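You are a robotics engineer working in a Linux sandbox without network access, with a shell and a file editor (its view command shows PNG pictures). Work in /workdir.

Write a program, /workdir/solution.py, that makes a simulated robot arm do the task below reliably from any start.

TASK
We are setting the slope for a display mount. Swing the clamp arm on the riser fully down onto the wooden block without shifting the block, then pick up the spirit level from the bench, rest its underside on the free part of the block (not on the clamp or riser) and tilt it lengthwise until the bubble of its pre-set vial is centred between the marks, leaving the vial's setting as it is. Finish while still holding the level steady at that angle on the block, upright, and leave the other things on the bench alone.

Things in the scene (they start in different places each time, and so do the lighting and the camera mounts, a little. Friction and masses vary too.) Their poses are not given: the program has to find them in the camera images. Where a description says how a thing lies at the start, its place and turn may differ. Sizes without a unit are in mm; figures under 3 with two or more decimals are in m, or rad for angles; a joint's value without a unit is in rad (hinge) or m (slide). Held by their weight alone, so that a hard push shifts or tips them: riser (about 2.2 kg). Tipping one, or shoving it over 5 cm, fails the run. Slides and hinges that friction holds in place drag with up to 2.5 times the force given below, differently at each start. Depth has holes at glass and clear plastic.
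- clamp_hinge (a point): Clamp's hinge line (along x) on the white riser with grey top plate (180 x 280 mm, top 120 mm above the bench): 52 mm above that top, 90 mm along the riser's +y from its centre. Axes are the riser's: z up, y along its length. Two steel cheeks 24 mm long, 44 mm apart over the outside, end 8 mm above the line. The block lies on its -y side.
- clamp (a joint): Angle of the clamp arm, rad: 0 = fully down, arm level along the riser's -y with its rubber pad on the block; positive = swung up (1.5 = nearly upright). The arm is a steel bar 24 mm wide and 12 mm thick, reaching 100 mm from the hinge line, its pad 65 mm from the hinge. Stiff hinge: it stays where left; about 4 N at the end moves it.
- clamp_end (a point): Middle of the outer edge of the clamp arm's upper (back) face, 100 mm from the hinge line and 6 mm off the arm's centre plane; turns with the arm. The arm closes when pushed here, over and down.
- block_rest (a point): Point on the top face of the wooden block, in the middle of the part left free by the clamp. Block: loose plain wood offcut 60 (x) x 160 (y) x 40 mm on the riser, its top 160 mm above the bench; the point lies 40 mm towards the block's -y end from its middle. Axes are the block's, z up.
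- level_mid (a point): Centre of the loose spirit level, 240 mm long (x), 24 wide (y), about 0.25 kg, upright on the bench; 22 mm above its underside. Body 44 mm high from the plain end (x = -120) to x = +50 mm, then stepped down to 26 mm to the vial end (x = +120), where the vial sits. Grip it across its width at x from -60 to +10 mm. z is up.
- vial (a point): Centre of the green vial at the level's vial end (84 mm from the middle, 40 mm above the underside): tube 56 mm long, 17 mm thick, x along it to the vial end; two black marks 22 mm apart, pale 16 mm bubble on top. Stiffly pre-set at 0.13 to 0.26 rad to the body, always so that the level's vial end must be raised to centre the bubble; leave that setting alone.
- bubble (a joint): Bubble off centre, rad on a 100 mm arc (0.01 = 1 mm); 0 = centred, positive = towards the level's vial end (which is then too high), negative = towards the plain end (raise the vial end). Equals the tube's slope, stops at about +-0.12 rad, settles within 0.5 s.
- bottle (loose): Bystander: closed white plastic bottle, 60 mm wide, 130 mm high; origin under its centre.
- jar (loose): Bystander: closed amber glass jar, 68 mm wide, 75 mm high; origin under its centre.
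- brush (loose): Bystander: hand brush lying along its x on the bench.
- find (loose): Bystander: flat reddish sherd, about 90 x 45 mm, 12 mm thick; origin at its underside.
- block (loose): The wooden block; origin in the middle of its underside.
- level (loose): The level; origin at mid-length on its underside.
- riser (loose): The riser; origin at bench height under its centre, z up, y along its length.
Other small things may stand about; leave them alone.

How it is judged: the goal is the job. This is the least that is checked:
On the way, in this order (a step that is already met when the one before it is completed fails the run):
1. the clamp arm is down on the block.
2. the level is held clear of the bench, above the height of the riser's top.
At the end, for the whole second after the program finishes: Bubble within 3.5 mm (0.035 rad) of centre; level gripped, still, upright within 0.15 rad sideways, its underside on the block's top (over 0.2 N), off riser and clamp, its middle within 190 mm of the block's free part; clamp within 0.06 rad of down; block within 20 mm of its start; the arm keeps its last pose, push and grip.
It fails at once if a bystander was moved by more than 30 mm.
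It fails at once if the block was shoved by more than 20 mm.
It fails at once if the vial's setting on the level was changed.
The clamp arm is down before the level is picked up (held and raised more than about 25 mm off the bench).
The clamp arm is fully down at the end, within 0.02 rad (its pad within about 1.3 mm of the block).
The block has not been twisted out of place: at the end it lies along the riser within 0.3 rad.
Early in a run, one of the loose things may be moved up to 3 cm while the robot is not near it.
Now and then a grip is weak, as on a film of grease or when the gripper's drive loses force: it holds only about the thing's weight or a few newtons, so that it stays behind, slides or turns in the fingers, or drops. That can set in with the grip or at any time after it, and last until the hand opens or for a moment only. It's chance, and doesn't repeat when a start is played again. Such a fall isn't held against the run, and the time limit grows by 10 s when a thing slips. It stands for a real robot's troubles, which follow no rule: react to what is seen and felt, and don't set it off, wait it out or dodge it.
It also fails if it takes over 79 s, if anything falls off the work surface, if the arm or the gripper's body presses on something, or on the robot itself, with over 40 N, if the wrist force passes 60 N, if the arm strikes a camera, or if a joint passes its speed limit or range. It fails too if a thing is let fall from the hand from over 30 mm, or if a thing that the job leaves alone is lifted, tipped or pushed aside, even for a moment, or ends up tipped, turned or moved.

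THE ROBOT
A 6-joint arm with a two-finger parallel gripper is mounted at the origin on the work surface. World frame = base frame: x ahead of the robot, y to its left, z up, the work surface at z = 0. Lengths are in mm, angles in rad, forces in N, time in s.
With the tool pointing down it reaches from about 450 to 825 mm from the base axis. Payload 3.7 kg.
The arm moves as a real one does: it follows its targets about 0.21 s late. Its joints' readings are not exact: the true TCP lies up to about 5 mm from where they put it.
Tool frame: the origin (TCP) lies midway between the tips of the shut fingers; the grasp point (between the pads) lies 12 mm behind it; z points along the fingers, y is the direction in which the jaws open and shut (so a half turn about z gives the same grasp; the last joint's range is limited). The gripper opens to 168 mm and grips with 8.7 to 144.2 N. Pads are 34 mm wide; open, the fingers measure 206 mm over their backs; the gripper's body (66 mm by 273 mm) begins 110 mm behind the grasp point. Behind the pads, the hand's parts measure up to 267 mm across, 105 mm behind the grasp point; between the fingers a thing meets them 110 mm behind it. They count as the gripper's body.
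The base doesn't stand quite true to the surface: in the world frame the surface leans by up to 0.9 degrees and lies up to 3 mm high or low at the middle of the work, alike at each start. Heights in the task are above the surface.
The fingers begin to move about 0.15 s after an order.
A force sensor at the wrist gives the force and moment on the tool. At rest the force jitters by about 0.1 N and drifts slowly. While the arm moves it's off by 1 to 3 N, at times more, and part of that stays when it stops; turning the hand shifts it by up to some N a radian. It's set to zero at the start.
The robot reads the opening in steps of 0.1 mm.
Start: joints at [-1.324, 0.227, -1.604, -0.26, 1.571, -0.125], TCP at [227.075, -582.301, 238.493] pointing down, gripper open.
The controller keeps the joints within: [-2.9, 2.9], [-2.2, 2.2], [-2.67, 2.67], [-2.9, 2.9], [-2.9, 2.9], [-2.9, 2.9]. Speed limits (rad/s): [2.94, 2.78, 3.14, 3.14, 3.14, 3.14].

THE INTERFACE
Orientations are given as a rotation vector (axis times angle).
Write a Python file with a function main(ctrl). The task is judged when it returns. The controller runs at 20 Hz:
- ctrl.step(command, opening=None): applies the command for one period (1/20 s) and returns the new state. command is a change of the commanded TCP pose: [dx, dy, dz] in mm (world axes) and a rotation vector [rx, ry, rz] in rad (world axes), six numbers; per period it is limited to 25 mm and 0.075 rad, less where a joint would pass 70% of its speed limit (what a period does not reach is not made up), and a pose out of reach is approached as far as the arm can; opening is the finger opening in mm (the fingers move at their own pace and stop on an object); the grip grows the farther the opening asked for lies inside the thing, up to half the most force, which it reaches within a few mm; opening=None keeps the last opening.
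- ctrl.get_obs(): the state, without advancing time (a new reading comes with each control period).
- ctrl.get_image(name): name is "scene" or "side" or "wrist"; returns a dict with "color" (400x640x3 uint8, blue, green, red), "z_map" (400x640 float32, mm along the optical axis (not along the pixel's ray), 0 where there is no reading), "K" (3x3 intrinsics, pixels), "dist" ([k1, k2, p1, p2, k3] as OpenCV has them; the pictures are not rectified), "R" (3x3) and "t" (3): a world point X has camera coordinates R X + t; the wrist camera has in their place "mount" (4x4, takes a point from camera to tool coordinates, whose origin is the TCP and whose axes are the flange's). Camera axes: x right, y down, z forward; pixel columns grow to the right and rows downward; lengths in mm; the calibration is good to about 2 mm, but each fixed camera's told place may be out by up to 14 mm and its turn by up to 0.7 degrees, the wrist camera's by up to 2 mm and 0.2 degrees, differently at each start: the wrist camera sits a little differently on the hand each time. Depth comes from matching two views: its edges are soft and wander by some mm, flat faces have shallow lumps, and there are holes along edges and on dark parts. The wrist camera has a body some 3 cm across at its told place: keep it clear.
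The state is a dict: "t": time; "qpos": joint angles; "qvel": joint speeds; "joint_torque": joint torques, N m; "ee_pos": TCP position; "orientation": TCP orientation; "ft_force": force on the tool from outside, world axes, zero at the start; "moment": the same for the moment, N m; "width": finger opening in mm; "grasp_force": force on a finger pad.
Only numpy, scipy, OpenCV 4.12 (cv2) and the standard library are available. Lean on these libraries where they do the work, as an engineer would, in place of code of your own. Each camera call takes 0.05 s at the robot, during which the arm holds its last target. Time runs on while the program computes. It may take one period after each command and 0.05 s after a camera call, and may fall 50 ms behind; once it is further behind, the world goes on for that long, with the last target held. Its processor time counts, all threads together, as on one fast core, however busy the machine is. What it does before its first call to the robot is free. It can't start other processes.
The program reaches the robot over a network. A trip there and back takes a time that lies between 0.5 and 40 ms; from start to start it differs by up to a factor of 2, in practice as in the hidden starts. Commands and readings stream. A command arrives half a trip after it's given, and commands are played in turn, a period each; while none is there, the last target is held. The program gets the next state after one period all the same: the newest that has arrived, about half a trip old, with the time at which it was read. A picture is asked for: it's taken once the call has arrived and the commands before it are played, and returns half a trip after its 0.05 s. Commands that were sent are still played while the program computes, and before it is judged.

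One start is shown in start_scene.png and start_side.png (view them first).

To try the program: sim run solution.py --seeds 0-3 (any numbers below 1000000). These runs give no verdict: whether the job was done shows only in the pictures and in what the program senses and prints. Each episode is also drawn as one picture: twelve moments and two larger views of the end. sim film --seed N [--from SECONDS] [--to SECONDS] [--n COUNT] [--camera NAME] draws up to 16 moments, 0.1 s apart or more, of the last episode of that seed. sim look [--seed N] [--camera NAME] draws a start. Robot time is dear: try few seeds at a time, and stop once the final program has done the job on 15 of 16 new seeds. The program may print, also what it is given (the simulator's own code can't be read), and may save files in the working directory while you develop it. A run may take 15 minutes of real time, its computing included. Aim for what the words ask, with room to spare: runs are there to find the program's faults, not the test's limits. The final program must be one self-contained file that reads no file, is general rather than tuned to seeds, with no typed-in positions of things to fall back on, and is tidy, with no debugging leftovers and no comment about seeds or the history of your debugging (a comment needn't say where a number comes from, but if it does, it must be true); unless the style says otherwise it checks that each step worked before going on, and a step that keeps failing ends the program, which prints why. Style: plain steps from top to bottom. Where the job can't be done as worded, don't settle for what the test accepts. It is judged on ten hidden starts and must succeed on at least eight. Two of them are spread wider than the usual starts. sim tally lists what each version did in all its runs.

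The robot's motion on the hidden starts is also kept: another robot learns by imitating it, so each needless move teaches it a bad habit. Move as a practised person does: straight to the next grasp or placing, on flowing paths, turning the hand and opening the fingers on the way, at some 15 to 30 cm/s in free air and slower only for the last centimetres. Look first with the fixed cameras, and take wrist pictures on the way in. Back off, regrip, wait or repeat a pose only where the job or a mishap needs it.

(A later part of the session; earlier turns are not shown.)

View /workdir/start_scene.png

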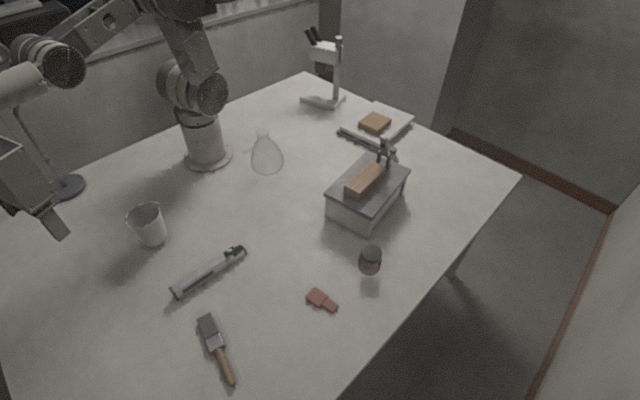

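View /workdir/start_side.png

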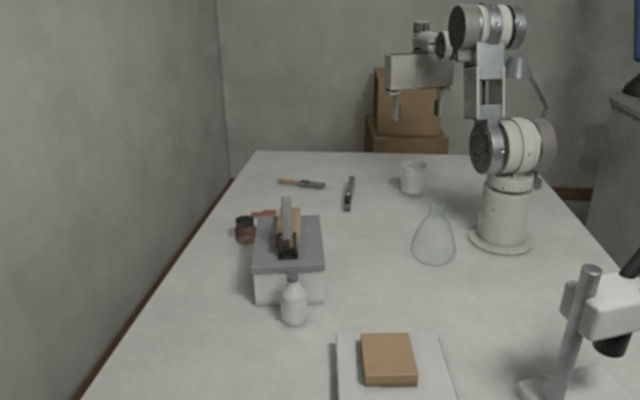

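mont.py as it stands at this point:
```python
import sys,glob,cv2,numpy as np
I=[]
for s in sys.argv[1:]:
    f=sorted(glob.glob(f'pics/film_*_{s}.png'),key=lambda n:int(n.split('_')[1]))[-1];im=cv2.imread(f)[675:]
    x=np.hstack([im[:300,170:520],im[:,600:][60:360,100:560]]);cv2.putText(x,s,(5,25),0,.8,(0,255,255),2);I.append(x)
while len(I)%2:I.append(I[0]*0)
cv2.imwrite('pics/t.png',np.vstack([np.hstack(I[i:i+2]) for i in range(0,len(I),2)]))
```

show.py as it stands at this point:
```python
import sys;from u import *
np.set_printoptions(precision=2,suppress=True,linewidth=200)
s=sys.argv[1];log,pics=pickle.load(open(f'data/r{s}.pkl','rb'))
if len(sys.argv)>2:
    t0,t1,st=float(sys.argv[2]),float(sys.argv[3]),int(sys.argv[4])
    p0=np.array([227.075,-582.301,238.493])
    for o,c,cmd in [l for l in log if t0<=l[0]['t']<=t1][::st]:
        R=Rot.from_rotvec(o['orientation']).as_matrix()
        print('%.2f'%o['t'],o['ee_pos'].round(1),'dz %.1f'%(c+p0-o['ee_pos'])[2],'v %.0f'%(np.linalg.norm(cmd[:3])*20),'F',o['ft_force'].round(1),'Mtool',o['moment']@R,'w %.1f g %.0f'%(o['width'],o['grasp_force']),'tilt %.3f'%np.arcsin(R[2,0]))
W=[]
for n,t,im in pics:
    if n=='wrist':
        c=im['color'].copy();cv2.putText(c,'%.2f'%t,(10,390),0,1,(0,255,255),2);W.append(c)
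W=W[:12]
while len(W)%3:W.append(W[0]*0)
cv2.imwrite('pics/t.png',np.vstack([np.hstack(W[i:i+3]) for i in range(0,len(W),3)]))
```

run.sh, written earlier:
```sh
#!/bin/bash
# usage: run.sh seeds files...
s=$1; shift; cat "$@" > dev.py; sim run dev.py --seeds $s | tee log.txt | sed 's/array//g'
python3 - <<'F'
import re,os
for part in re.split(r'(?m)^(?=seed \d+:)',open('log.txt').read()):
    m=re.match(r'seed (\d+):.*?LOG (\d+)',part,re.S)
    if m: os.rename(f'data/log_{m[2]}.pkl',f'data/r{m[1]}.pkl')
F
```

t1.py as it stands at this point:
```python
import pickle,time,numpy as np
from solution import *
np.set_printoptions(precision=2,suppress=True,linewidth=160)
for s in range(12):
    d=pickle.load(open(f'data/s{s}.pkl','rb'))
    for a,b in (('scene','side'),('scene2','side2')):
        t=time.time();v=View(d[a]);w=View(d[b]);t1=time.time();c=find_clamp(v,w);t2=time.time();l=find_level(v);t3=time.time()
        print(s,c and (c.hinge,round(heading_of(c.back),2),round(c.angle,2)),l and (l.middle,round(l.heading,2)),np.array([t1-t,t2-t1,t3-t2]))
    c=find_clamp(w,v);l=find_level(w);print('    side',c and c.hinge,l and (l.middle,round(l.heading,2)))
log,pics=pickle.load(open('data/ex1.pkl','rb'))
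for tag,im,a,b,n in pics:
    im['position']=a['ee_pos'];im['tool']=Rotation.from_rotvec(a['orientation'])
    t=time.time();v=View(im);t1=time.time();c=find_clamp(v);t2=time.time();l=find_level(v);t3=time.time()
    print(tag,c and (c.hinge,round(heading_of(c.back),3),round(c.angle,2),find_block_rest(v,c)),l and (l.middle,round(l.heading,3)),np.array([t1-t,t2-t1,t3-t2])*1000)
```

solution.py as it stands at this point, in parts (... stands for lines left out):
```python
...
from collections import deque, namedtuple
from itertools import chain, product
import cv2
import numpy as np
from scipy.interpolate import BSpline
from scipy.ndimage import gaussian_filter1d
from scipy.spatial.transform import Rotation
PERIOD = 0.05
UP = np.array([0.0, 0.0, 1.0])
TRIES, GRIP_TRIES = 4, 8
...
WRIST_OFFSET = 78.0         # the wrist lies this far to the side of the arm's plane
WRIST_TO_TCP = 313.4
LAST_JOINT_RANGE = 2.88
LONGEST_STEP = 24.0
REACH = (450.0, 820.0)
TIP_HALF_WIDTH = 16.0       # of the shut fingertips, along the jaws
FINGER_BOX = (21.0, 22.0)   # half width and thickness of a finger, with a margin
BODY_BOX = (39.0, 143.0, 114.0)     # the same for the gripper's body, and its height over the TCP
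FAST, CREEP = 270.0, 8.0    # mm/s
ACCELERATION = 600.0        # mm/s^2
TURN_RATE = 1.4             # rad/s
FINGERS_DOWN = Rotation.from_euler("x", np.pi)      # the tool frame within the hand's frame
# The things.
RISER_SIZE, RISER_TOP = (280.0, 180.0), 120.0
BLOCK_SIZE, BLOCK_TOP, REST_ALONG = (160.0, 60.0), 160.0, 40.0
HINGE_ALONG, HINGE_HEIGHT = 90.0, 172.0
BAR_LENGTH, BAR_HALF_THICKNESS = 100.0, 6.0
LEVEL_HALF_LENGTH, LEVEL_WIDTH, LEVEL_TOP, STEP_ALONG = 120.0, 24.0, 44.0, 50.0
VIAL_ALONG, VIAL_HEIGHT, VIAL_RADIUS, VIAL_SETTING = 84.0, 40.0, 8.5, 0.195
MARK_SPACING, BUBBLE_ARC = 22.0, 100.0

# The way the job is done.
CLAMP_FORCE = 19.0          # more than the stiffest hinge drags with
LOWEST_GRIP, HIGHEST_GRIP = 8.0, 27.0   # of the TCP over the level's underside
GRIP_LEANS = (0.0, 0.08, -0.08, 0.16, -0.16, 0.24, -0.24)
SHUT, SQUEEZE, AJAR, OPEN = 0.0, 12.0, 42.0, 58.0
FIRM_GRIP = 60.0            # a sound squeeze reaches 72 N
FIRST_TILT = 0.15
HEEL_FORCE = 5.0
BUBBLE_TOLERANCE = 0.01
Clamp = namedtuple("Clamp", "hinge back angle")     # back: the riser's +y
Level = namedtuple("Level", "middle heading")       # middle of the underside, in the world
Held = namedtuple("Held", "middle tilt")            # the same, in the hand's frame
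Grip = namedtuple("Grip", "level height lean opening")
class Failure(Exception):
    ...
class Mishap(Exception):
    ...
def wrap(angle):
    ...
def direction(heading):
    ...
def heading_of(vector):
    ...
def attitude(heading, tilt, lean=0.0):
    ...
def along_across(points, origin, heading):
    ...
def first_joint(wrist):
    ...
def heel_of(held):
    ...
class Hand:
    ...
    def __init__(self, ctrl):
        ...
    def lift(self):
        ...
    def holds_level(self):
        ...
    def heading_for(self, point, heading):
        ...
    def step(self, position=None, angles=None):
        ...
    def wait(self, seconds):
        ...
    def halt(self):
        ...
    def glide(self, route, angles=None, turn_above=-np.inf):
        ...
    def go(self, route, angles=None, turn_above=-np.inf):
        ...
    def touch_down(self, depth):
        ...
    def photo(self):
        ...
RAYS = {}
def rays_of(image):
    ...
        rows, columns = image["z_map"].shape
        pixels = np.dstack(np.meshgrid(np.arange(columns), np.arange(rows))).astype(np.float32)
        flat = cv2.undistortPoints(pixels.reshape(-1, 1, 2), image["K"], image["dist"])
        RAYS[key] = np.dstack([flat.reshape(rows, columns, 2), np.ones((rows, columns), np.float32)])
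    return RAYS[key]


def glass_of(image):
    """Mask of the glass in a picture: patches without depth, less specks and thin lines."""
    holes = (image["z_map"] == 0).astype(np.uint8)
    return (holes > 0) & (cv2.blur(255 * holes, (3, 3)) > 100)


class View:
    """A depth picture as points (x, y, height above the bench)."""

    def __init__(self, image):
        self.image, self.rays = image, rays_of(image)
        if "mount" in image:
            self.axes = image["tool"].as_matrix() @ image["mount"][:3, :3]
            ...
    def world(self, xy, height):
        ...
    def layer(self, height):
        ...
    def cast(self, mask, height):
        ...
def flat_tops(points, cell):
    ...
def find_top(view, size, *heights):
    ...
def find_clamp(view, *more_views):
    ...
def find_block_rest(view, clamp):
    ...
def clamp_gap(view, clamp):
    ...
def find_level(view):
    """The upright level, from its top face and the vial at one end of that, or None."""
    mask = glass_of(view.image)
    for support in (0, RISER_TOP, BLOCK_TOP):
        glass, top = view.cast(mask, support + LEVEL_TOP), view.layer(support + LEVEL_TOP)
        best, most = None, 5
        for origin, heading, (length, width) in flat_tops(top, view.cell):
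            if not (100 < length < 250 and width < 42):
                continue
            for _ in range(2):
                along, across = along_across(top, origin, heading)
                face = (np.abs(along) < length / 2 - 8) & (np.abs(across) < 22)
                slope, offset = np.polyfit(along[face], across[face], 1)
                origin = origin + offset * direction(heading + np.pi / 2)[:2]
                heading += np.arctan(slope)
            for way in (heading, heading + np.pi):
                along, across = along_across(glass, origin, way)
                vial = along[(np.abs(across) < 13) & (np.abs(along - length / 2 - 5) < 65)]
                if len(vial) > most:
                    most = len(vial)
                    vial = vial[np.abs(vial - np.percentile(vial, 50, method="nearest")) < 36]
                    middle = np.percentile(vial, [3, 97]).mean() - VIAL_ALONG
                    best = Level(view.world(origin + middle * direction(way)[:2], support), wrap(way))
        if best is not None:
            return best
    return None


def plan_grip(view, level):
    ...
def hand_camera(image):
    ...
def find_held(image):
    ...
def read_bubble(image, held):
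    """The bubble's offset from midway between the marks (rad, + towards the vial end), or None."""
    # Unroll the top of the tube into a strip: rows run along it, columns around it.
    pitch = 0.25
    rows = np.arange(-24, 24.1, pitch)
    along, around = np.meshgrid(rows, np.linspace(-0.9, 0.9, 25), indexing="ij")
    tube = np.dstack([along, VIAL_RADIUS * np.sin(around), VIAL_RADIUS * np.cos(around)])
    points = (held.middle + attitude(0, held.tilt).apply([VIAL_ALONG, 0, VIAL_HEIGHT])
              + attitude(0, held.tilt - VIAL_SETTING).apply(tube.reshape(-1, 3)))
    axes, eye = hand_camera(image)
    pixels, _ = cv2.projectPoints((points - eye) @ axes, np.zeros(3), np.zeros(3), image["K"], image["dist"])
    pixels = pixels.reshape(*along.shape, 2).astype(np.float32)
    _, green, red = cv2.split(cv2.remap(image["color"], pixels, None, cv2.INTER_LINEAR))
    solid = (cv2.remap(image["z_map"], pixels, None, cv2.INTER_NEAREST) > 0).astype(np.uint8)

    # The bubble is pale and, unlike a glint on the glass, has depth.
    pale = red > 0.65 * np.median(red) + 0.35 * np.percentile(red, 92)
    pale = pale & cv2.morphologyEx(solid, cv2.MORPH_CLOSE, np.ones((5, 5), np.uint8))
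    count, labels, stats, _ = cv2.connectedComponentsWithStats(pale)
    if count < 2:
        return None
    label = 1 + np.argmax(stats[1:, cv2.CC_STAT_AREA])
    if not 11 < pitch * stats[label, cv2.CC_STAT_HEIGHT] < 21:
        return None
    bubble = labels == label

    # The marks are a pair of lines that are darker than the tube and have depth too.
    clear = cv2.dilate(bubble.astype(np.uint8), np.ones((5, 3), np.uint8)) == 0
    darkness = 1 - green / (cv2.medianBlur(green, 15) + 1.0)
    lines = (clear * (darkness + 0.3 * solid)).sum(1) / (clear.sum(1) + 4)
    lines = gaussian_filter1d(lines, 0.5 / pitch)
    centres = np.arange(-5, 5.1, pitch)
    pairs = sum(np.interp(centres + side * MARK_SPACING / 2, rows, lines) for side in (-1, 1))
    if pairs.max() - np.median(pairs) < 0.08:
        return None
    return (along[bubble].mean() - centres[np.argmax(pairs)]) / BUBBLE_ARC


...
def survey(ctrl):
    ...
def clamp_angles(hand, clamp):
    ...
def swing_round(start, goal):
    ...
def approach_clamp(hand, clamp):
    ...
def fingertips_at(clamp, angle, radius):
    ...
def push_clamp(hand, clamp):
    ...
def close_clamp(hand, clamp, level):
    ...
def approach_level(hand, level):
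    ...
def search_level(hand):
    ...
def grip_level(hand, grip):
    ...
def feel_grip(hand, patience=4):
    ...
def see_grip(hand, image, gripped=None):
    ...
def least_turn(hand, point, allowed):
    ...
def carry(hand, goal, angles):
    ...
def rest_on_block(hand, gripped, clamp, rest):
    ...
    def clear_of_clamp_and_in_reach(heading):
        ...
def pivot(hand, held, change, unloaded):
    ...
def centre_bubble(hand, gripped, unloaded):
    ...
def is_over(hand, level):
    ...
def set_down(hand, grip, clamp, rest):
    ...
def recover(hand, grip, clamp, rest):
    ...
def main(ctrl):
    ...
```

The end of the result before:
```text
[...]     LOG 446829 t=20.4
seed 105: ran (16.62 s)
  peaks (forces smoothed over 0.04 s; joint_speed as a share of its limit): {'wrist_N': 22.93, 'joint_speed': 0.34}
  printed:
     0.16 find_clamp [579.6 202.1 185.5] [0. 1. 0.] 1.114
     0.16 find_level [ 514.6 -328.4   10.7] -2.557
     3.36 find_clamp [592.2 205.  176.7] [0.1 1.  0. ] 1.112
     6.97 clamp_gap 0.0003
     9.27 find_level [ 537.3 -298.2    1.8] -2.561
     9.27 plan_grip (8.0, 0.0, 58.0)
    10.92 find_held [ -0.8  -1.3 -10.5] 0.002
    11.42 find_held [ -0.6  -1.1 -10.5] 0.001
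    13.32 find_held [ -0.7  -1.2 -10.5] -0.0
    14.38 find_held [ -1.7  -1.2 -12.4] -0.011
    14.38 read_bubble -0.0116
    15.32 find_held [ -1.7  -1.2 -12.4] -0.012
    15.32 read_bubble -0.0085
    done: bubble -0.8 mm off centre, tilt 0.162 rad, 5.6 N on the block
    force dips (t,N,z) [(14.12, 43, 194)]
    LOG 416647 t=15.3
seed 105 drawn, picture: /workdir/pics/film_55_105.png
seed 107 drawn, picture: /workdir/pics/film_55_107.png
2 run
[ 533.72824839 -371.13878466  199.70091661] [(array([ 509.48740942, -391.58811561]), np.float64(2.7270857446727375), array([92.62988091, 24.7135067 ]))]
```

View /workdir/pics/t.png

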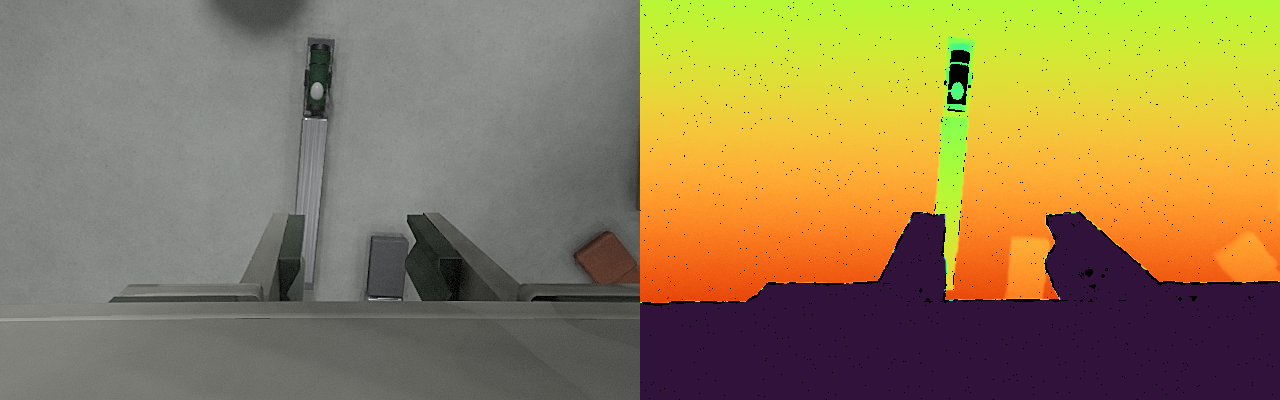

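```bash
cd /workdir; python3 - <<'E'
s=open('solution.py').read()
def rep(a,b,n=1):
    global s
    assert s.count(a)==1,a
    s=s.replace(a,b)
rep('''    """Mask of the glass in a picture: patches without depth, less specks and thin lines."""
    holes = (image["z_map"] == 0).astype(np.uint8)
    return (holes > 0) & (cv2.blur(255 * holes, (3, 3)) > 100)
''','''    """Mask of what may be the vial's glass: patches without depth that are not amber."""
    holes = (image["z_map"] == 0).astype(np.uint8)
    _, green, red = cv2.split(image["color"])
    return (holes > 0) & (cv2.blur(255 * holes, (3, 3)) > 100) & (green > 0.92 * red)
''')
rep("            if not (100 < length < 250 and width < 42):","            if not (55 < length < 250 and width < 42):      # a finger may hide part of it")
open('solution.py','w').write(s)
E
python3 - <<'E'
import pickle,numpy as np,glob,re
src=open('solution.py').read().replace("    if pairs.max() - np.median(pairs) < 0.08:","    M.append((round(pairs.max() - np.median(pairs),2),pitch * stats[label, cv2.CC_STAT_HEIGHT],centres[np.argmax(pairs)],np.median(red),np.percentile(red,92)))\n    if pairs.max() - np.median(pairs) < 0.08:")
M=[];exec(src)
np.set_printoptions(precision=1,suppress=True,legacy='1.25',linewidth=200)
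for s in range(12):
  d=pickle.load(open(f'data/s{s}.pkl','rb'));r=[]
  for c in ('scene','scene2','side'):
    v=View(d[c]);l=find_level(v)
    if l: a,b=along_across(v.cast(glass_of(d[c]),44),l.middle,l.heading)
    r.append(l and (l.middle[:2].round(),round(l.heading,2),int(((abs(b)<13)&(abs(a-84)<40)).sum())))
  print(s,str(r).replace('array',''))
for f in sorted(glob.glob('data/r*.pkl')):
  log,pics=pickle.load(open(f,'rb'))
  W=[im for n,t,im in pics if n=='wrist' and 'tool' in im]
  L=[find_level(View(im)) for im in W[:3]]+[find_level(View([im for n,t,im in pics if n=='scene'][0]))]
  M.clear();bad=0
  for im in W[3:]:
    h=find_held(im)
    if h: bad+=read_bubble(im,h) is None
  m=np.array(M);print(f,str([l and (l.middle.round(),round(l.heading,2)) for l in L]).replace('array',''),'| none',bad,len(m) and ('contrast %.2f'%m[:,0].min(),'len',m[:,1].min(),m[:,1].max(),'c',m[:,2].min(),m[:,2].max(),'red',m[-1,3:]))
E
```

```text
0 [(([ 541., -126.]), 2.63, 26), (([ 542., -126.]), 2.62, 26), None]
1 [(([ 459., -336.]), -0.13, 78), (([ 459., -335.]), -0.13, 78), (([ 455., -331.]), -0.12, 20)]
2 [(([ 547., -154.]), -0.96, 64), (([ 547., -153.]), -0.96, 66), (([ 575., -159.]), -0.96, 14)]
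3 [(([ 531., -224.]), -2.36, 47), (([ 531., -224.]), -2.36, 45), (([ 527., -207.]), -2.38, 22)]
4 [(([ 500., -282.]), 0.37, 72), (([ 500., -282.]), 0.37, 70), (([ 513., -276.]), 0.39, 26)]
5 [(([ 630., -295.]), -2.94, 44), (([ 630., -294.]), -2.95, 42), (([ 638., -278.]), 0.12, 15)]
6 [(([ 573., -349.]), -2.33, 64), (([ 576., -346.]), -2.32, 73), (([ 538., -359.]), 0.8, 17)]
7 [(([ 419., -332.]), 1.31, 61), (([ 419., -332.]), 1.31, 61), (([561., 259.]), -1.43, 0)]
8 [(([ 514., -242.]), 1.38, 51), (([ 515., -242.]), 1.38, 51), (([ 490., -244.]), 1.38, 18)]
9 [(([ 431., -282.]), -0.53, 69), (([ 431., -283.]), -0.52, 69), (([ 451., -273.]), -0.52, 23)]
10 [(([ 475., -270.]), -1.46, 68), (([ 475., -270.]), -1.47, 64), (([614., 210.]), -1.45, 0)]
11 [(([ 441., -193.]), -2.12, 48), (([ 441., -193.]), -2.14, 47), (([ 466., -186.]), -2.13, 20)]
data/r0.pkl [(([ 551., -145.,    1.]), 2.61), (([ 551., -146.,    2.]), 2.61), (([ 555., -148.,    2.]), 2.61), (([ 542., -126.,   15.]), 2.62)] | none 0 ('contrast 0.45', 'len', 14.75, 15.75, 'c', 0.5, 0.75, 'red', array([ 55., 136.]))
data/r1.pkl [None, None, (([ 477., -345.,    3.]), -0.14), (([ 459., -336.,   -7.]), -0.13)] | none 0 ('contrast 0.39', 'len', 14.75, 15.0, 'c', 0.5, 0.75, 'red', array([ 62., 124.]))
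data/r105.pkl [(([ 546., -291.,    1.]), -2.57), None, (([ 537., -298.,    2.]), -2.56), (([ 515., -328.,   11.]), -2.56)] | none 0 ('contrast 0.51', 'len', 14.75, 16.0, 'c', -0.5, 1.0, 'red', array([32., 85.]))
data/r107.pkl [None, None, (([ 517., -395.,    1.]), 2.73), (([ 533., -374.,   -6.]), 2.75)] | none 0 ('contrast 0.45', 'len', 14.5, 15.5, 'c', -0.75, 0.5, 'red', array([ 45., 146.]))
data/r2.pkl [(([ 563., -155.,    2.]), -0.98), (([ 547., -134.,    2.]), 2.16), (([ 564., -157.,    2.]), -0.97), (([ 547., -154.,   -2.]), -0.95)] | none 0 ('contrast 0.49', 'len', 14.75, 15.5, 'c', 0.5, 1.0, 'red', array([ 39., 112.]))
data/r20.pkl [None, None, (([ 570., -347.,    3.]), 0.61), (([ 576., -327.,   -2.]), 0.61)] | none 0 ('contrast 0.50', 'len', 15.0, 15.0, 'c', 0.5, 0.5, 'red', array([38., 97.]))
data/r21.pkl [None, None, (([ 473., -404.,    2.]), 0.59), (([ 458., -380.,    8.]), 0.61)] | none 0 ('contrast 0.38', 'len', 14.75, 15.5, 'c', 0.0, 0.75, 'red', array([ 36., 139.]))
data/r22.pkl [None, None, (([ 435., -335.,    1.]), -0.57), (([ 402., -312.,   -4.]), -0.56)] | none 0 ('contrast 0.37', 'len', 14.75, 16.25, 'c', -0.75, 1.0, 'red', array([ 38., 103.]))
data/r23.pkl [(([ 517., -235.,    4.]), -1.37), (([ 502., -164.,    4.]), 1.77), (([ 518., -234.,    4.]), -1.36), (([ 505., -206.,   -2.]), -1.36)] | none 0 ('contrast 0.44', 'len', 14.75, 15.75, 'c', 0.0, 0.5, 'red', array([ 46., 157.]))
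data/r24.pkl [(([ 460., -326.,    0.]), 0.58), None, (([ 457., -336.,   -0.]), -2.55), (([ 461., -304.,   -9.]), -2.55)] | none 0 ('contrast 0.43', 'len', 14.75, 15.5, 'c', 0.5, 1.0, 'red', array([38., 96.]))
data/r25.pkl [(([ 547., -209.,    3.]), -1.46), (([ 555., -158.,    4.]), 1.68), (([ 564., -223.,    3.]), -1.46), (([ 544., -211.,   -9.]), -1.48)] | none 0 ('contrast 0.44', 'len', 14.5, 15.25, 'c', 0.25, 0.5, 'red', array([ 39., 149.]))
data/r26.pkl [(([ 402., -227.,    2.]), -0.36), (([ 421., -215.,    2.]), -0.36), (([ 422., -219.,    3.]), -0.36), (([ 400., -222.,   -8.]), -0.35)] | none 0 ('contrast 0.45', 'len', 14.75, 15.5, 'c', 0.25, 1.0, 'red', array([ 46., 121.]))
data/r27.pkl [None, None, (([ 559., -349.,    1.]), 0.03), (([ 554., -314.,   -9.]), 0.03)] | none 0 ('contrast 0.46', 'len', 14.5, 15.25, 'c', 0.0, 0.5, 'red', array([ 34., 134.]))
data/r4.pkl [(([ 525., -287.,   -2.]), 0.37), None, (([ 529., -289.,   -1.]), 0.37), (([ 500., -282.,    7.]), 0.37)] | none 0 ('contrast 0.54', 'len', 14.75, 14.75, 'c', 1.5, 1.5, 'red', array([ 51., 118.]))
data/r5.pkl [(([ 628., -281.,   -0.]), -2.92), None, (([ 607., -276.,    1.]), -2.96), (([ 630., -294.,    1.]), -2.95)] | none 0 ('contrast 0.40', 'len', 15.0, 15.25, 'c', 0.5, 1.0, 'red', array([ 48., 147.]))
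data/r8.pkl [None, None, (([ 514., -239.,    0.]), 1.37), (([ 515., -241.,  -10.]), 1.38)] | none 0 ('contrast 0.50', 'len', 14.5, 14.75, 'c', 1.0, 1.0, 'red', array([33., 92.]))
```

```bash
cd /workdir; cp solution.py prev.py; python3 - <<'E'
s=open('solution.py').read()
def rep(a,b,n=1):
    global s
    assert s.count(a)==1,a
    s=s.replace(a,b)
i=s.index("def glass_of");j=s.index("class View")
s=s[:i]+'''def green_glass_of(image):
    """Mask of the patches without depth that are greener than the picture as a whole."""
    holes = (image["z_map"] == 0).astype(np.uint8)
    _, green, red = cv2.split(image["color"])
    tint = green.mean() / red.mean()
    return (holes > 0) & (cv2.blur(255 * holes, (3, 3)) > 100) & (green > 1.06 * tint * red)


'''+s[j:]
rep("mask = glass_of(view.image)","mask = green_glass_of(view.image)")
rep("best, most = None, 5\n","best, most = None, LEAST_GLASS\n")
rep('''                if len(vial) > most:
                    most = len(vial)
''','''                area = len(vial) * pixel_size ** 2
                if area > most:
                    most = area
''')
rep('''            for way in (heading''','''            pixel_size = np.linalg.norm(view.world(origin, support) - view.eye) / view.image["K"][0, 0]
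            for way in (heading''')
rep("MARK_SPACING, BUBBLE_ARC = 22.0, 100.0\n","MARK_SPACING, BUBBLE_ARC = 22.0, 100.0\nLEAST_GLASS = 100.0         # mm^2 of the vial that must be in view\n")
open('solution.py','w').write(s)
E
cat > t4.py <<'E'
import pickle,numpy as np,glob,re
src=open('solution.py').read().replace("                if area > most:","                A.append(round(area))\n                if area > most:")
A=[];exec(src)
np.set_printoptions(precision=1,suppress=True,legacy='1.25',linewidth=200)
def f(im):
    A.clear();l=find_level(View(im));return '%s%s'%(l and (*l.middle.round().astype(int),round(l.heading,2)),sorted(A)[::-1][:2])
for s in range(12):
  d=pickle.load(open(f'data/s{s}.pkl','rb'));print(s,*[f(d[c]) for c in ('scene','scene2','side')])
for n in sorted(glob.glob('data/r*.pkl')):
  log,pics=pickle.load(open(n,'rb'))
  W=[im for n,t,im in pics if n=='wrist' and 'tool' in im]
  print(n,*[f(im) for im in W[:3]+[im for n,t,im in pics if n=='scene'][:2]])
E
python3 t4.py
```

```text
0 None[31, 0] None[31, 0] None[]
1 (468, -337, -7, -0.13)[724, 0] (468, -337, -7, -0.13)[707, 0] (449, -330, -3, -0.12)[117, 0]
2 (553, -162, -3, -0.96)[463, 0] (553, -161, -2, -0.96)[461, 0] None[0, 0]
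3 (531, -223, -7, -2.36)[341, 0] (531, -223, -7, -2.36)[331, 0] None[52, 0]
4 (509, -278, 7, 0.37)[437, 0] (509, -278, 7, 0.37)[448, 0] (512, -276, -15, 0.39)[259, 0]
5 (630, -295, 1, -2.94)[275, 0] (631, -294, 1, -2.95)[293, 0] None[0, 0]
6 (572, -350, 0, -2.33)[341, 0] (575, -347, 0, -2.32)[348, 0] None[0, 0]
7 (419, -330, 3, 1.31)[478, 0] (419, -331, 3, 1.31)[488, 0] None[0, 0]
8 (514, -244, -10, 1.38)[281, 0] (514, -244, -10, 1.38)[301, 0] None[0, 0]
9 (440, -288, -1, -0.53)[588, 0] (440, -288, -1, -0.52)[594, 0] None[0, 0]
10 (476, -280, -1, -1.46)[322, 0] (476, -280, -1, -1.47)[377, 0] None[0, 0]
11 (441, -193, -4, -2.12)[456, 0] (441, -193, -4, -2.14)[412, 0] None[0, 0]
data/r0.pkl (551, -145, 1, 2.61)[855, 0] (551, -145, 2, 2.61)[1095, 0] (555, -148, 2, 2.61)[875, 0] None[10, 0]
data/r1.pkl None[] None[] (477, -345, 3, -0.14)[832, 0] (467, -337, -7, -0.13)[745, 0] None[]
data/r105.pkl (543, -293, 1, -2.57)[179, 0] None[] (537, -298, 2, -2.56)[850, 8] None[80, 0]
data/r107.pkl None[] None[] (514, -394, 1, 2.73)[878, 2] (529, -372, -6, 2.75)[225, 0]
data/r2.pkl (563, -155, 2, -0.98)[767, 103] None[83, 0] (564, -157, 2, -0.97)[825, 0] (553, -162, -3, -0.95)[462, 0]
data/r20.pkl None[] None[] (570, -347, 3, 0.61)[889, 0] (577, -327, -2, 0.61)[655, 0] None[]
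data/r21.pkl None[] None[] (474, -403, 2, 0.59)[927, 0] (459, -380, 8, 0.61)[719, 0]
data/r22.pkl None[] None[] (435, -335, 1, -0.57)[907, 0] (411, -318, -4, -0.56)[457, 0]
data/r23.pkl (517, -235, 4, -1.37)[680, 0] None[0, 0] (518, -234, 4, -1.36)[866, 0] (505, -208, -2, -1.36)[520, 0]
data/r24.pkl None[0, 0] None[] (457, -336, 0, -2.55)[868, 0] (463, -303, -9, -2.55)[364, 0]
data/r25.pkl (547, -209, 3, -1.46)[719, 0] None[0, 0] (564, -223, 3, -1.46)[825, 0] (544, -211, -9, -1.48)[657, 0]
data/r26.pkl (402, -227, 2, -0.36)[780, 0] (421, -215, 2, -0.36)[1128, 9] (422, -219, 3, -0.36)[894, 0] (409, -225, -8, -0.35)[497, 0]
data/r27.pkl None[] None[] (559, -349, 1, 0.03)[874, 0] (554, -314, -9, 0.03)[738, 0]
data/r4.pkl (525, -287, -2, 0.37)[1219, 0] None[] (529, -289, -1, 0.37)[847, 0] (509, -278, 7, 0.37)[437, 0]
data/r5.pkl (628, -281, 0, -2.92)[920, 0] None[] (607, -276, 1, -2.96)[867, 0] (631, -294, 1, -2.95)[266, 0]
data/r8.pkl None[] None[] (514, -239, 0, 1.37)[898, 0] (514, -243, -10, 1.38)[271, 0] None[0, 0]
```

```bash
cd /workdir; python3 - <<'E'
s=open('solution.py').read()
i=s.index("def green_glass_of");j=s.index("class View")
s=s[:i]+'''def green_glass_of(image):
    """Mask of the patches without depth that are green, or from afar at least not amber."""
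    holes = (image["z_map"] == 0).astype(np.uint8)
    _, green, red = cv2.split(image["color"])
    least = (1.06 if "mount" in image else 0.9) * green.mean() / red.mean()
    return (holes > 0) & (cv2.blur(255 * holes, (3, 3)) > 100) & (green > least * red)


'''+s[j:]
open('solution.py','w').write(s)
E
python3 t4.py
```

```text
0 (541, -126, 15, 2.63)[267, 0] (542, -126, 15, 2.62)[269, 0] None[]
1 (459, -336, -7, -0.13)[843, 0] (459, -335, -7, -0.13)[836, 0] (455, -331, -3, -0.12)[278, 29]
2 (547, -154, -2, -0.96)[688, 0] (547, -153, -2, -0.96)[708, 0] (575, -159, -12, -0.96)[158, 0]
3 (531, -224, -7, -2.36)[486, 0] (531, -224, -7, -2.36)[465, 0] (527, -207, 17, -2.38)[249, 13]
4 (500, -282, 7, 0.37)[768, 0] (500, -282, 8, 0.37)[747, 0] (513, -276, -15, 0.39)[354, 0]
5 (630, -295, 1, -2.94)[390, 0] (630, -294, 1, -2.95)[372, 0] (638, -278, -8, 0.12)[213, 199]
6 (573, -349, 0, -2.33)[606, 0] (576, -346, 0, -2.32)[687, 0] (538, -359, 5, 0.8)[253, 238]
7 (419, -332, 3, 1.31)[649, 0] (419, -332, 3, 1.31)[648, 0] (561, 262, 122, -1.43)[339, 62]
8 (514, -242, -10, 1.38)[531, 0] (515, -242, -10, 1.38)[530, 0] (490, -244, 11, 1.38)[273, 191]
9 (431, -282, -1, -0.53)[780, 0] (431, -283, -1, -0.52)[773, 0] (451, -273, -25, -0.52)[321, 0]
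10 (475, -270, 0, -1.46)[730, 0] (475, -270, 0, -1.47)[690, 0] (614, 210, 113, -1.45)[455, 286]
11 (441, -193, -4, -2.12)[545, 0] (441, -193, -4, -2.14)[524, 0] (466, -186, 3, -2.13)[249, 174]
data/r0.pkl (551, -145, 1, 2.61)[855, 0] (551, -145, 2, 2.61)[1095, 0] (555, -148, 2, 2.61)[875, 0] (542, -126, 15, 2.62)[267, 0]
data/r1.pkl None[] None[] (477, -345, 3, -0.14)[832, 0] (459, -336, -7, -0.13)[842, 0] None[]
data/r105.pkl (543, -293, 1, -2.57)[179, 0] None[] (537, -298, 2, -2.56)[850, 8] (515, -328, 11, -2.56)[543, 0]
data/r107.pkl None[] None[] (514, -394, 1, 2.73)[878, 2] (533, -374, -6, 2.75)[440, 0]
data/r2.pkl (563, -155, 2, -0.98)[767, 103] None[83, 0] (564, -157, 2, -0.97)[825, 0] (547, -154, -2, -0.95)[709, 0]
data/r20.pkl None[] None[] (570, -347, 3, 0.61)[889, 0] (576, -327, -2, 0.61)[776, 0] None[]
data/r21.pkl None[] None[] (474, -403, 2, 0.59)[927, 0] (458, -380, 8, 0.61)[785, 0]
data/r22.pkl None[] None[] (435, -335, 1, -0.57)[907, 0] (402, -312, -4, -0.56)[727, 0]
data/r23.pkl (517, -235, 4, -1.37)[680, 0] None[0, 0] (518, -234, 4, -1.36)[866, 0] (505, -206, -2, -1.36)[786, 53]
data/r24.pkl None[0, 0] None[] (457, -336, 0, -2.55)[868, 0] (461, -304, -9, -2.55)[468, 0]
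data/r25.pkl (547, -209, 3, -1.46)[719, 0] None[0, 0] (564, -223, 3, -1.46)[825, 0] (544, -211, -9, -1.48)[759, 0]
data/r26.pkl (402, -227, 2, -0.36)[780, 0] (421, -215, 2, -0.36)[1128, 9] (422, -219, 3, -0.36)[894, 0] (400, -222, -8, -0.35)[679, 0]
data/r27.pkl None[] None[] (559, -349, 1, 0.03)[874, 0] (554, -314, -9, 0.03)[881, 0]
data/r4.pkl (525, -287, -2, 0.37)[1219, 0] None[] (529, -289, -1, 0.37)[847, 0] (500, -282, 7, 0.37)[768, 0]
data/r5.pkl (628, -281, 0, -2.92)[920, 0] None[] (607, -276, 1, -2.96)[867, 0] (630, -294, 1, -2.95)[373, 0]
data/r8.pkl None[] None[] (514, -239, 0, 1.37)[898, 0] (515, -241, -10, 1.38)[552, 0] (297, 587, -11, 2.13)[160, 0]
```

```bash
cd /workdir; python3 - <<'E'
s=open('solution.py').read()
def rep(a,b,n=1):
    global s
    assert s.count(a)==1,a
    s=s.replace(a,b)
rep("            if not (55 < length < 250 and width < 42):      # a finger may hide part of it","            if not (shortest < length < 250 and width < 42):")
rep("    mask = green_glass_of(view.image)\n","    mask = green_glass_of(view.image)\n    shortest = 55 if \"mount\" in view.image else 130     # a finger may hide part of the top face\n")
open('solution.py','w').write(s)
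E
python3 t4.py | sed -n '1,12p;$p'; sim run solution.py --seeds 107
```

```text
0 (541, -126, 15, 2.63)[267, 0] (542, -126, 15, 2.62)[269, 0] None[]
1 (459, -336, -7, -0.13)[843, 0] (459, -335, -7, -0.13)[836, 0] (455, -331, -3, -0.12)[278, 29]
2 (547, -154, -2, -0.96)[688, 0] (547, -153, -2, -0.96)[708, 0] (575, -159, -12, -0.96)[158, 0]
3 (531, -224, -7, -2.36)[486, 0] (531, -224, -7, -2.36)[465, 0] None[]
4 (500, -282, 7, 0.37)[768, 0] (500, -282, 8, 0.37)[747, 0] None[]
5 (630, -295, 1, -2.94)[390, 0] (630, -294, 1, -2.95)[372, 0] None[]
6 (573, -349, 0, -2.33)[606, 0] (576, -346, 0, -2.32)[687, 0] None[77, 19]
7 (419, -332, 3, 1.31)[649, 0] (419, -332, 3, 1.31)[648, 0] None[]
8 (514, -242, -10, 1.38)[531, 0] (515, -242, -10, 1.38)[530, 0] (490, -244, 11, 1.38)[273, 191]
9 (431, -282, -1, -0.53)[780, 0] (431, -283, -1, -0.52)[773, 0] (451, -273, -25, -0.52)[321, 0]
10 (475, -270, 0, -1.46)[730, 0] (475, -270, 0, -1.47)[690, 0] None[42, 14]
11 (441, -193, -4, -2.12)[545, 0] (441, -193, -4, -2.14)[524, 0] (466, -186, 3, -2.13)[249, 174]
data/r8.pkl None[] None[] (514, -239, 0, 1.37)[898, 0] (515, -241, -10, 1.38)[552, 0] None[]
seed 107: ran (17.03 s, 0.05 s of it while the program computed)
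  peaks (forces smoothed over 0.04 s; joint_speed as a share of its limit): {'wrist_N': 21.61, 'joint_speed': 0.37}
  printed:
    done: bubble -0.3 mm off centre, tilt 0.153 rad, 5.9 N on the block
seed 107 drawn, picture: /workdir/pics/film_56_107.png
1 run
```

```bash
cd /workdir; md5sum solution.py; sim run solution.py --seeds 200-207 | grep -v drawn; python3 mont.py 200 201 202 203 204 205 206 207
```

View /workdir/pics/t.png

```text
fd7d24dc19a9c292bc534e6156e3abe4  solution.py
seed 200: ran (18.12 s, 0.06 s of it while the program computed)
  peaks (forces smoothed over 0.04 s; joint_speed as a share of its limit): {'wrist_N': 29.03, 'joint_speed': 0.39}
  printed:
    done: bubble -0.2 mm off centre, tilt 0.250 rad, 3.8 N on the block
seed 201: ran (17.16 s, 0.06 s of it while the program computed)
  peaks (forces smoothed over 0.04 s; joint_speed as a share of its limit): {'wrist_N': 26.17, 'joint_speed': 0.41}
  printed:
    done: bubble -0.3 mm off centre, tilt 0.169 rad, 6.6 N on the block
seed 202: ran (17.92 s, 0.13 s of it while the program computed)
  peaks (forces smoothed over 0.04 s; joint_speed as a share of its limit): {'wrist_N': 27.2, 'joint_speed': 0.28}
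  printed:
    done: bubble -0.8 mm off centre, tilt 0.201 rad, 4.4 N on the block
seed 203: ran (24.68 s, 0.08 s of it while the program computed)
  peaks (forces smoothed over 0.04 s; joint_speed as a share of its limit): {'wrist_N': 27.25, 'joint_speed': 0.41}
  printed:
    gripping anew: the level does not bear on the block
    done: bubble -0.3 mm off centre, tilt 0.245 rad, 3.5 N on the block
seed 204: ran (18.29 s, 0.09 s of it while the program computed)
  peaks (forces smoothed over 0.04 s; joint_speed as a share of its limit): {'wrist_N': 30.33, 'joint_speed': 0.37}
  printed:
    done: bubble -0.1 mm off centre, tilt 0.149 rad, 5.1 N on the block
seed 205: ran (18.68 s, 0.05 s of it while the program computed)
  peaks (forces smoothed over 0.04 s; joint_speed as a share of its limit): {'wrist_N': 26.62, 'joint_speed': 0.53}
  printed:
    done: bubble -0.1 mm off centre, tilt 0.251 rad, 4.7 N on the block
seed 206: ran (16.27 s, 0.07 s of it while the program computed)
  peaks (forces smoothed over 0.04 s; joint_speed as a share of its limit): {'wrist_N': 24.05, 'joint_speed': 0.36}
  printed:
    done: bubble -0.2 mm off centre, tilt 0.134 rad, 5.9 N on the block
seed 207: ran (17.7 s, 0.06 s of it while the program computed)
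  peaks (forces smoothed over 0.04 s; joint_speed as a share of its limit): {'wrist_N': 29.91, 'joint_speed': 0.25}
  printed:
    done: bubble -0.3 mm off centre, tilt 0.185 rad, 7.1 N on the block
8 run
```

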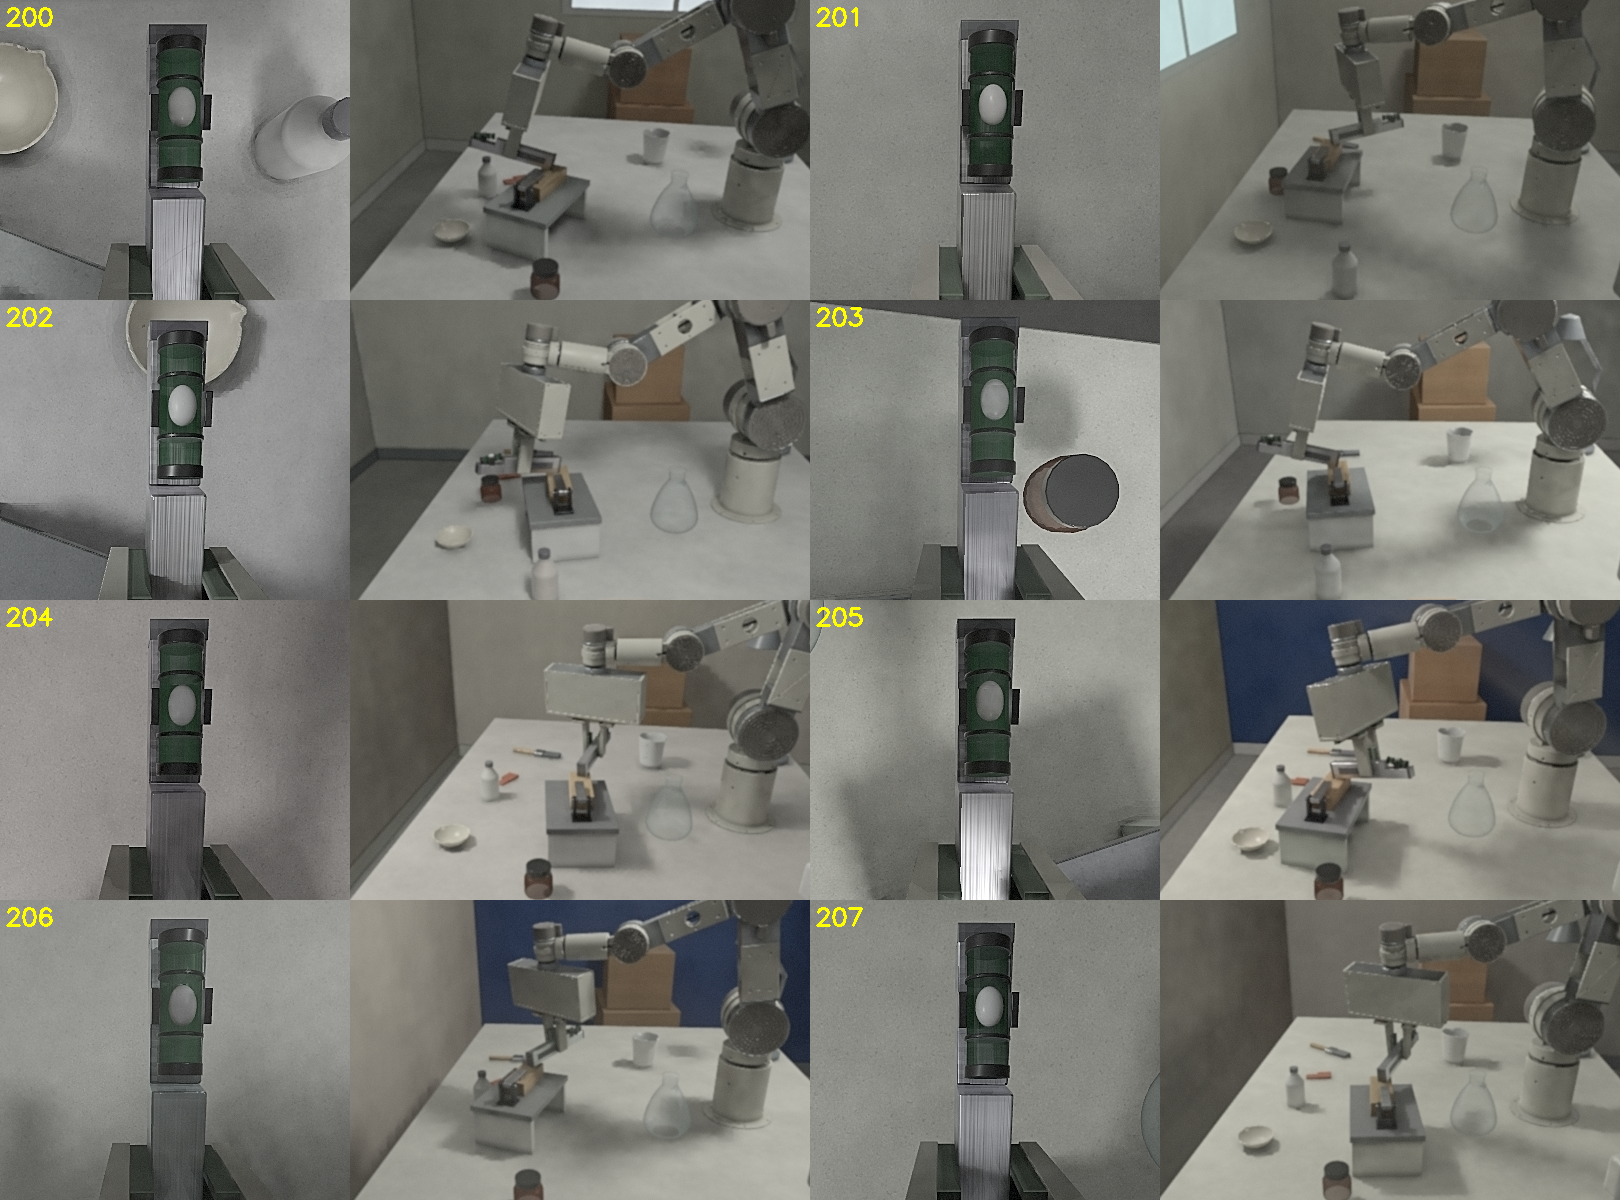

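```bash
cd /workdir; sim film --seed 203 --from 13 --to 19 --n 12 --camera side; cp $(ls -t pics/*.png | head -1) pics/t2.png; ./run.sh 203 solution.py harness.py | grep -v -e find_clamp -e plan_grip; python3 show.py 203 13 17 3 | cut -c1-110
```

View /workdir/pics/t2.png

```text
picture: /workdir/pics/part_0_203.png
seed 203: ran (16.78 s)
  peaks (forces smoothed over 0.04 s; joint_speed as a share of its limit): {'wrist_N': 27.37, 'joint_speed': 0.33}
  printed:
     0.16 find_level [ 497.4 -245.7   -2.6] -1.773
     3.57 find_block_rest [646.12  82.09 162.  ]
     7.22 clamp_gap -0.0004
     7.22 find_block_rest [644.85  80.21 161.74]
     9.07 find_level [ 502.9 -238.7    0.6] -1.768
    10.62 find_held [ -2.3   0.1 -10.9] -0.003
    11.12 find_held [ -2.5   0.1 -10.9] -0.003
    12.88 find_held [ -2.2   0.2 -10.9] -0.005
    14.03 find_held [ -2.6   0.2 -10.8] -0.008
    14.03 read_bubble -0.0846
    15.48 find_held [ -2.3   0.2 -10.9] -0.007
    15.48 read_bubble -0.0042
    done: bubble -0.4 mm off centre, tilt 0.235 rad, 4.7 N on the block
    LOG 443923 t=15.5
seed 203 drawn, picture: /workdir/pics/film_65_203.png
1 run
13.03 [623.  -38.7 198. ] dz -3.0 v 8 F [-0.3 -0.1 -3.4] Mtool [-0.   -0.57  0.  ] w 23.8 g 72 tilt 0.151
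13.18 [624.1 -38.7 197.2] dz -3.3 v 8 F [-0.3  0.2 -2.4] Mtool [ 0.01 -0.54  0.  ] w 23.8 g 72 tilt 0.153
13.33 [624.1 -38.1 195.3] dz -2.6 v 8 F [-0.2  0.5 -2.5] Mtool [-0.02 -0.56 -0.  ] w 23.8 g 72 tilt 0.153
13.48 [624.  -37.7 193.4] dz -1.9 v 8 F [-0.1  0.4 -2.8] Mtool [-0.01 -0.55  0.  ] w 23.8 g 72 tilt 0.153
13.63 [624.  -37.5 192. ] dz -1.7 v 8 F [-0.1  0.  -2.5] Mtool [ 0.   -0.55 -0.  ] w 23.8 g 72 tilt 0.153
13.78 [624.  -37.5 190.8] dz -1.7 v 8 F [-0.3  0.5 -2.7] Mtool [-0.01 -0.55 -0.  ] w 23.8 g 72 tilt 0.153
13.93 [624.1 -37.5 189.7] dz -1.9 v 8 F [-1.1 -0.   0.7] Mtool [-0.22 -0.71 -0.09] w 23.8 g 72 tilt 0.153
14.13 [624.4 -37.5 189.4] dz 0.3 v 8 F [-1.7 -0.7  4. ] Mtool [-0.37 -0.71 -0.15] w 23.8 g 72 tilt 0.153
14.28 [624.2 -37.5 189.6] dz 2.2 v 18 F [-0.  -0.   5.7] Mtool [ 0.21 -1.05  0.1 ] w 23.8 g 72 tilt 0.156
14.43 [624.1 -37.  191.4] dz 3.4 v 21 F [ 1.1 -0.2  3.6] Mtool [ 0.43 -1.11  0.19] w 23.8 g 72 tilt 0.170
14.58 [624.2 -36.4 194. ] dz 3.6 v 18 F [ 1.2 -0.9  3.8] Mtool [ 0.44 -0.84  0.19] w 23.8 g 72 tilt 0.192
14.73 [624.3 -35.5 196.6] dz 2.7 v 9 F [ 0.  -1.   4.1] Mtool [ 0.15 -0.7   0.07] w 23.8 g 72 tilt 0.214
14.88 [624.4 -34.6 198.4] dz 1.1 v 0 F [-0.1 -1.2  4.2] Mtool [ 0.08 -0.71  0.03] w 23.8 g 72 tilt 0.230
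15.03 [624.4 -34.4 199.1] dz 0.5 v 0 F [ 0.1 -0.3  3.2] Mtool [ 0.11 -0.97  0.05] w 23.8 g 72 tilt 0.235
15.18 [624.3 -34.4 199.3] dz 0.4 v 0 F [0.4 0.8 2.5] Mtool [ 0.14 -1.32  0.06] w 23.8 g 72 tilt 0.236
15.33 [624.3 -34.4 199.3] dz 0.3 v 0 F [0.1 1.4 1.9] Mtool [ 0.06 -1.4   0.04] w 23.8 g 72 tilt 0.237
```

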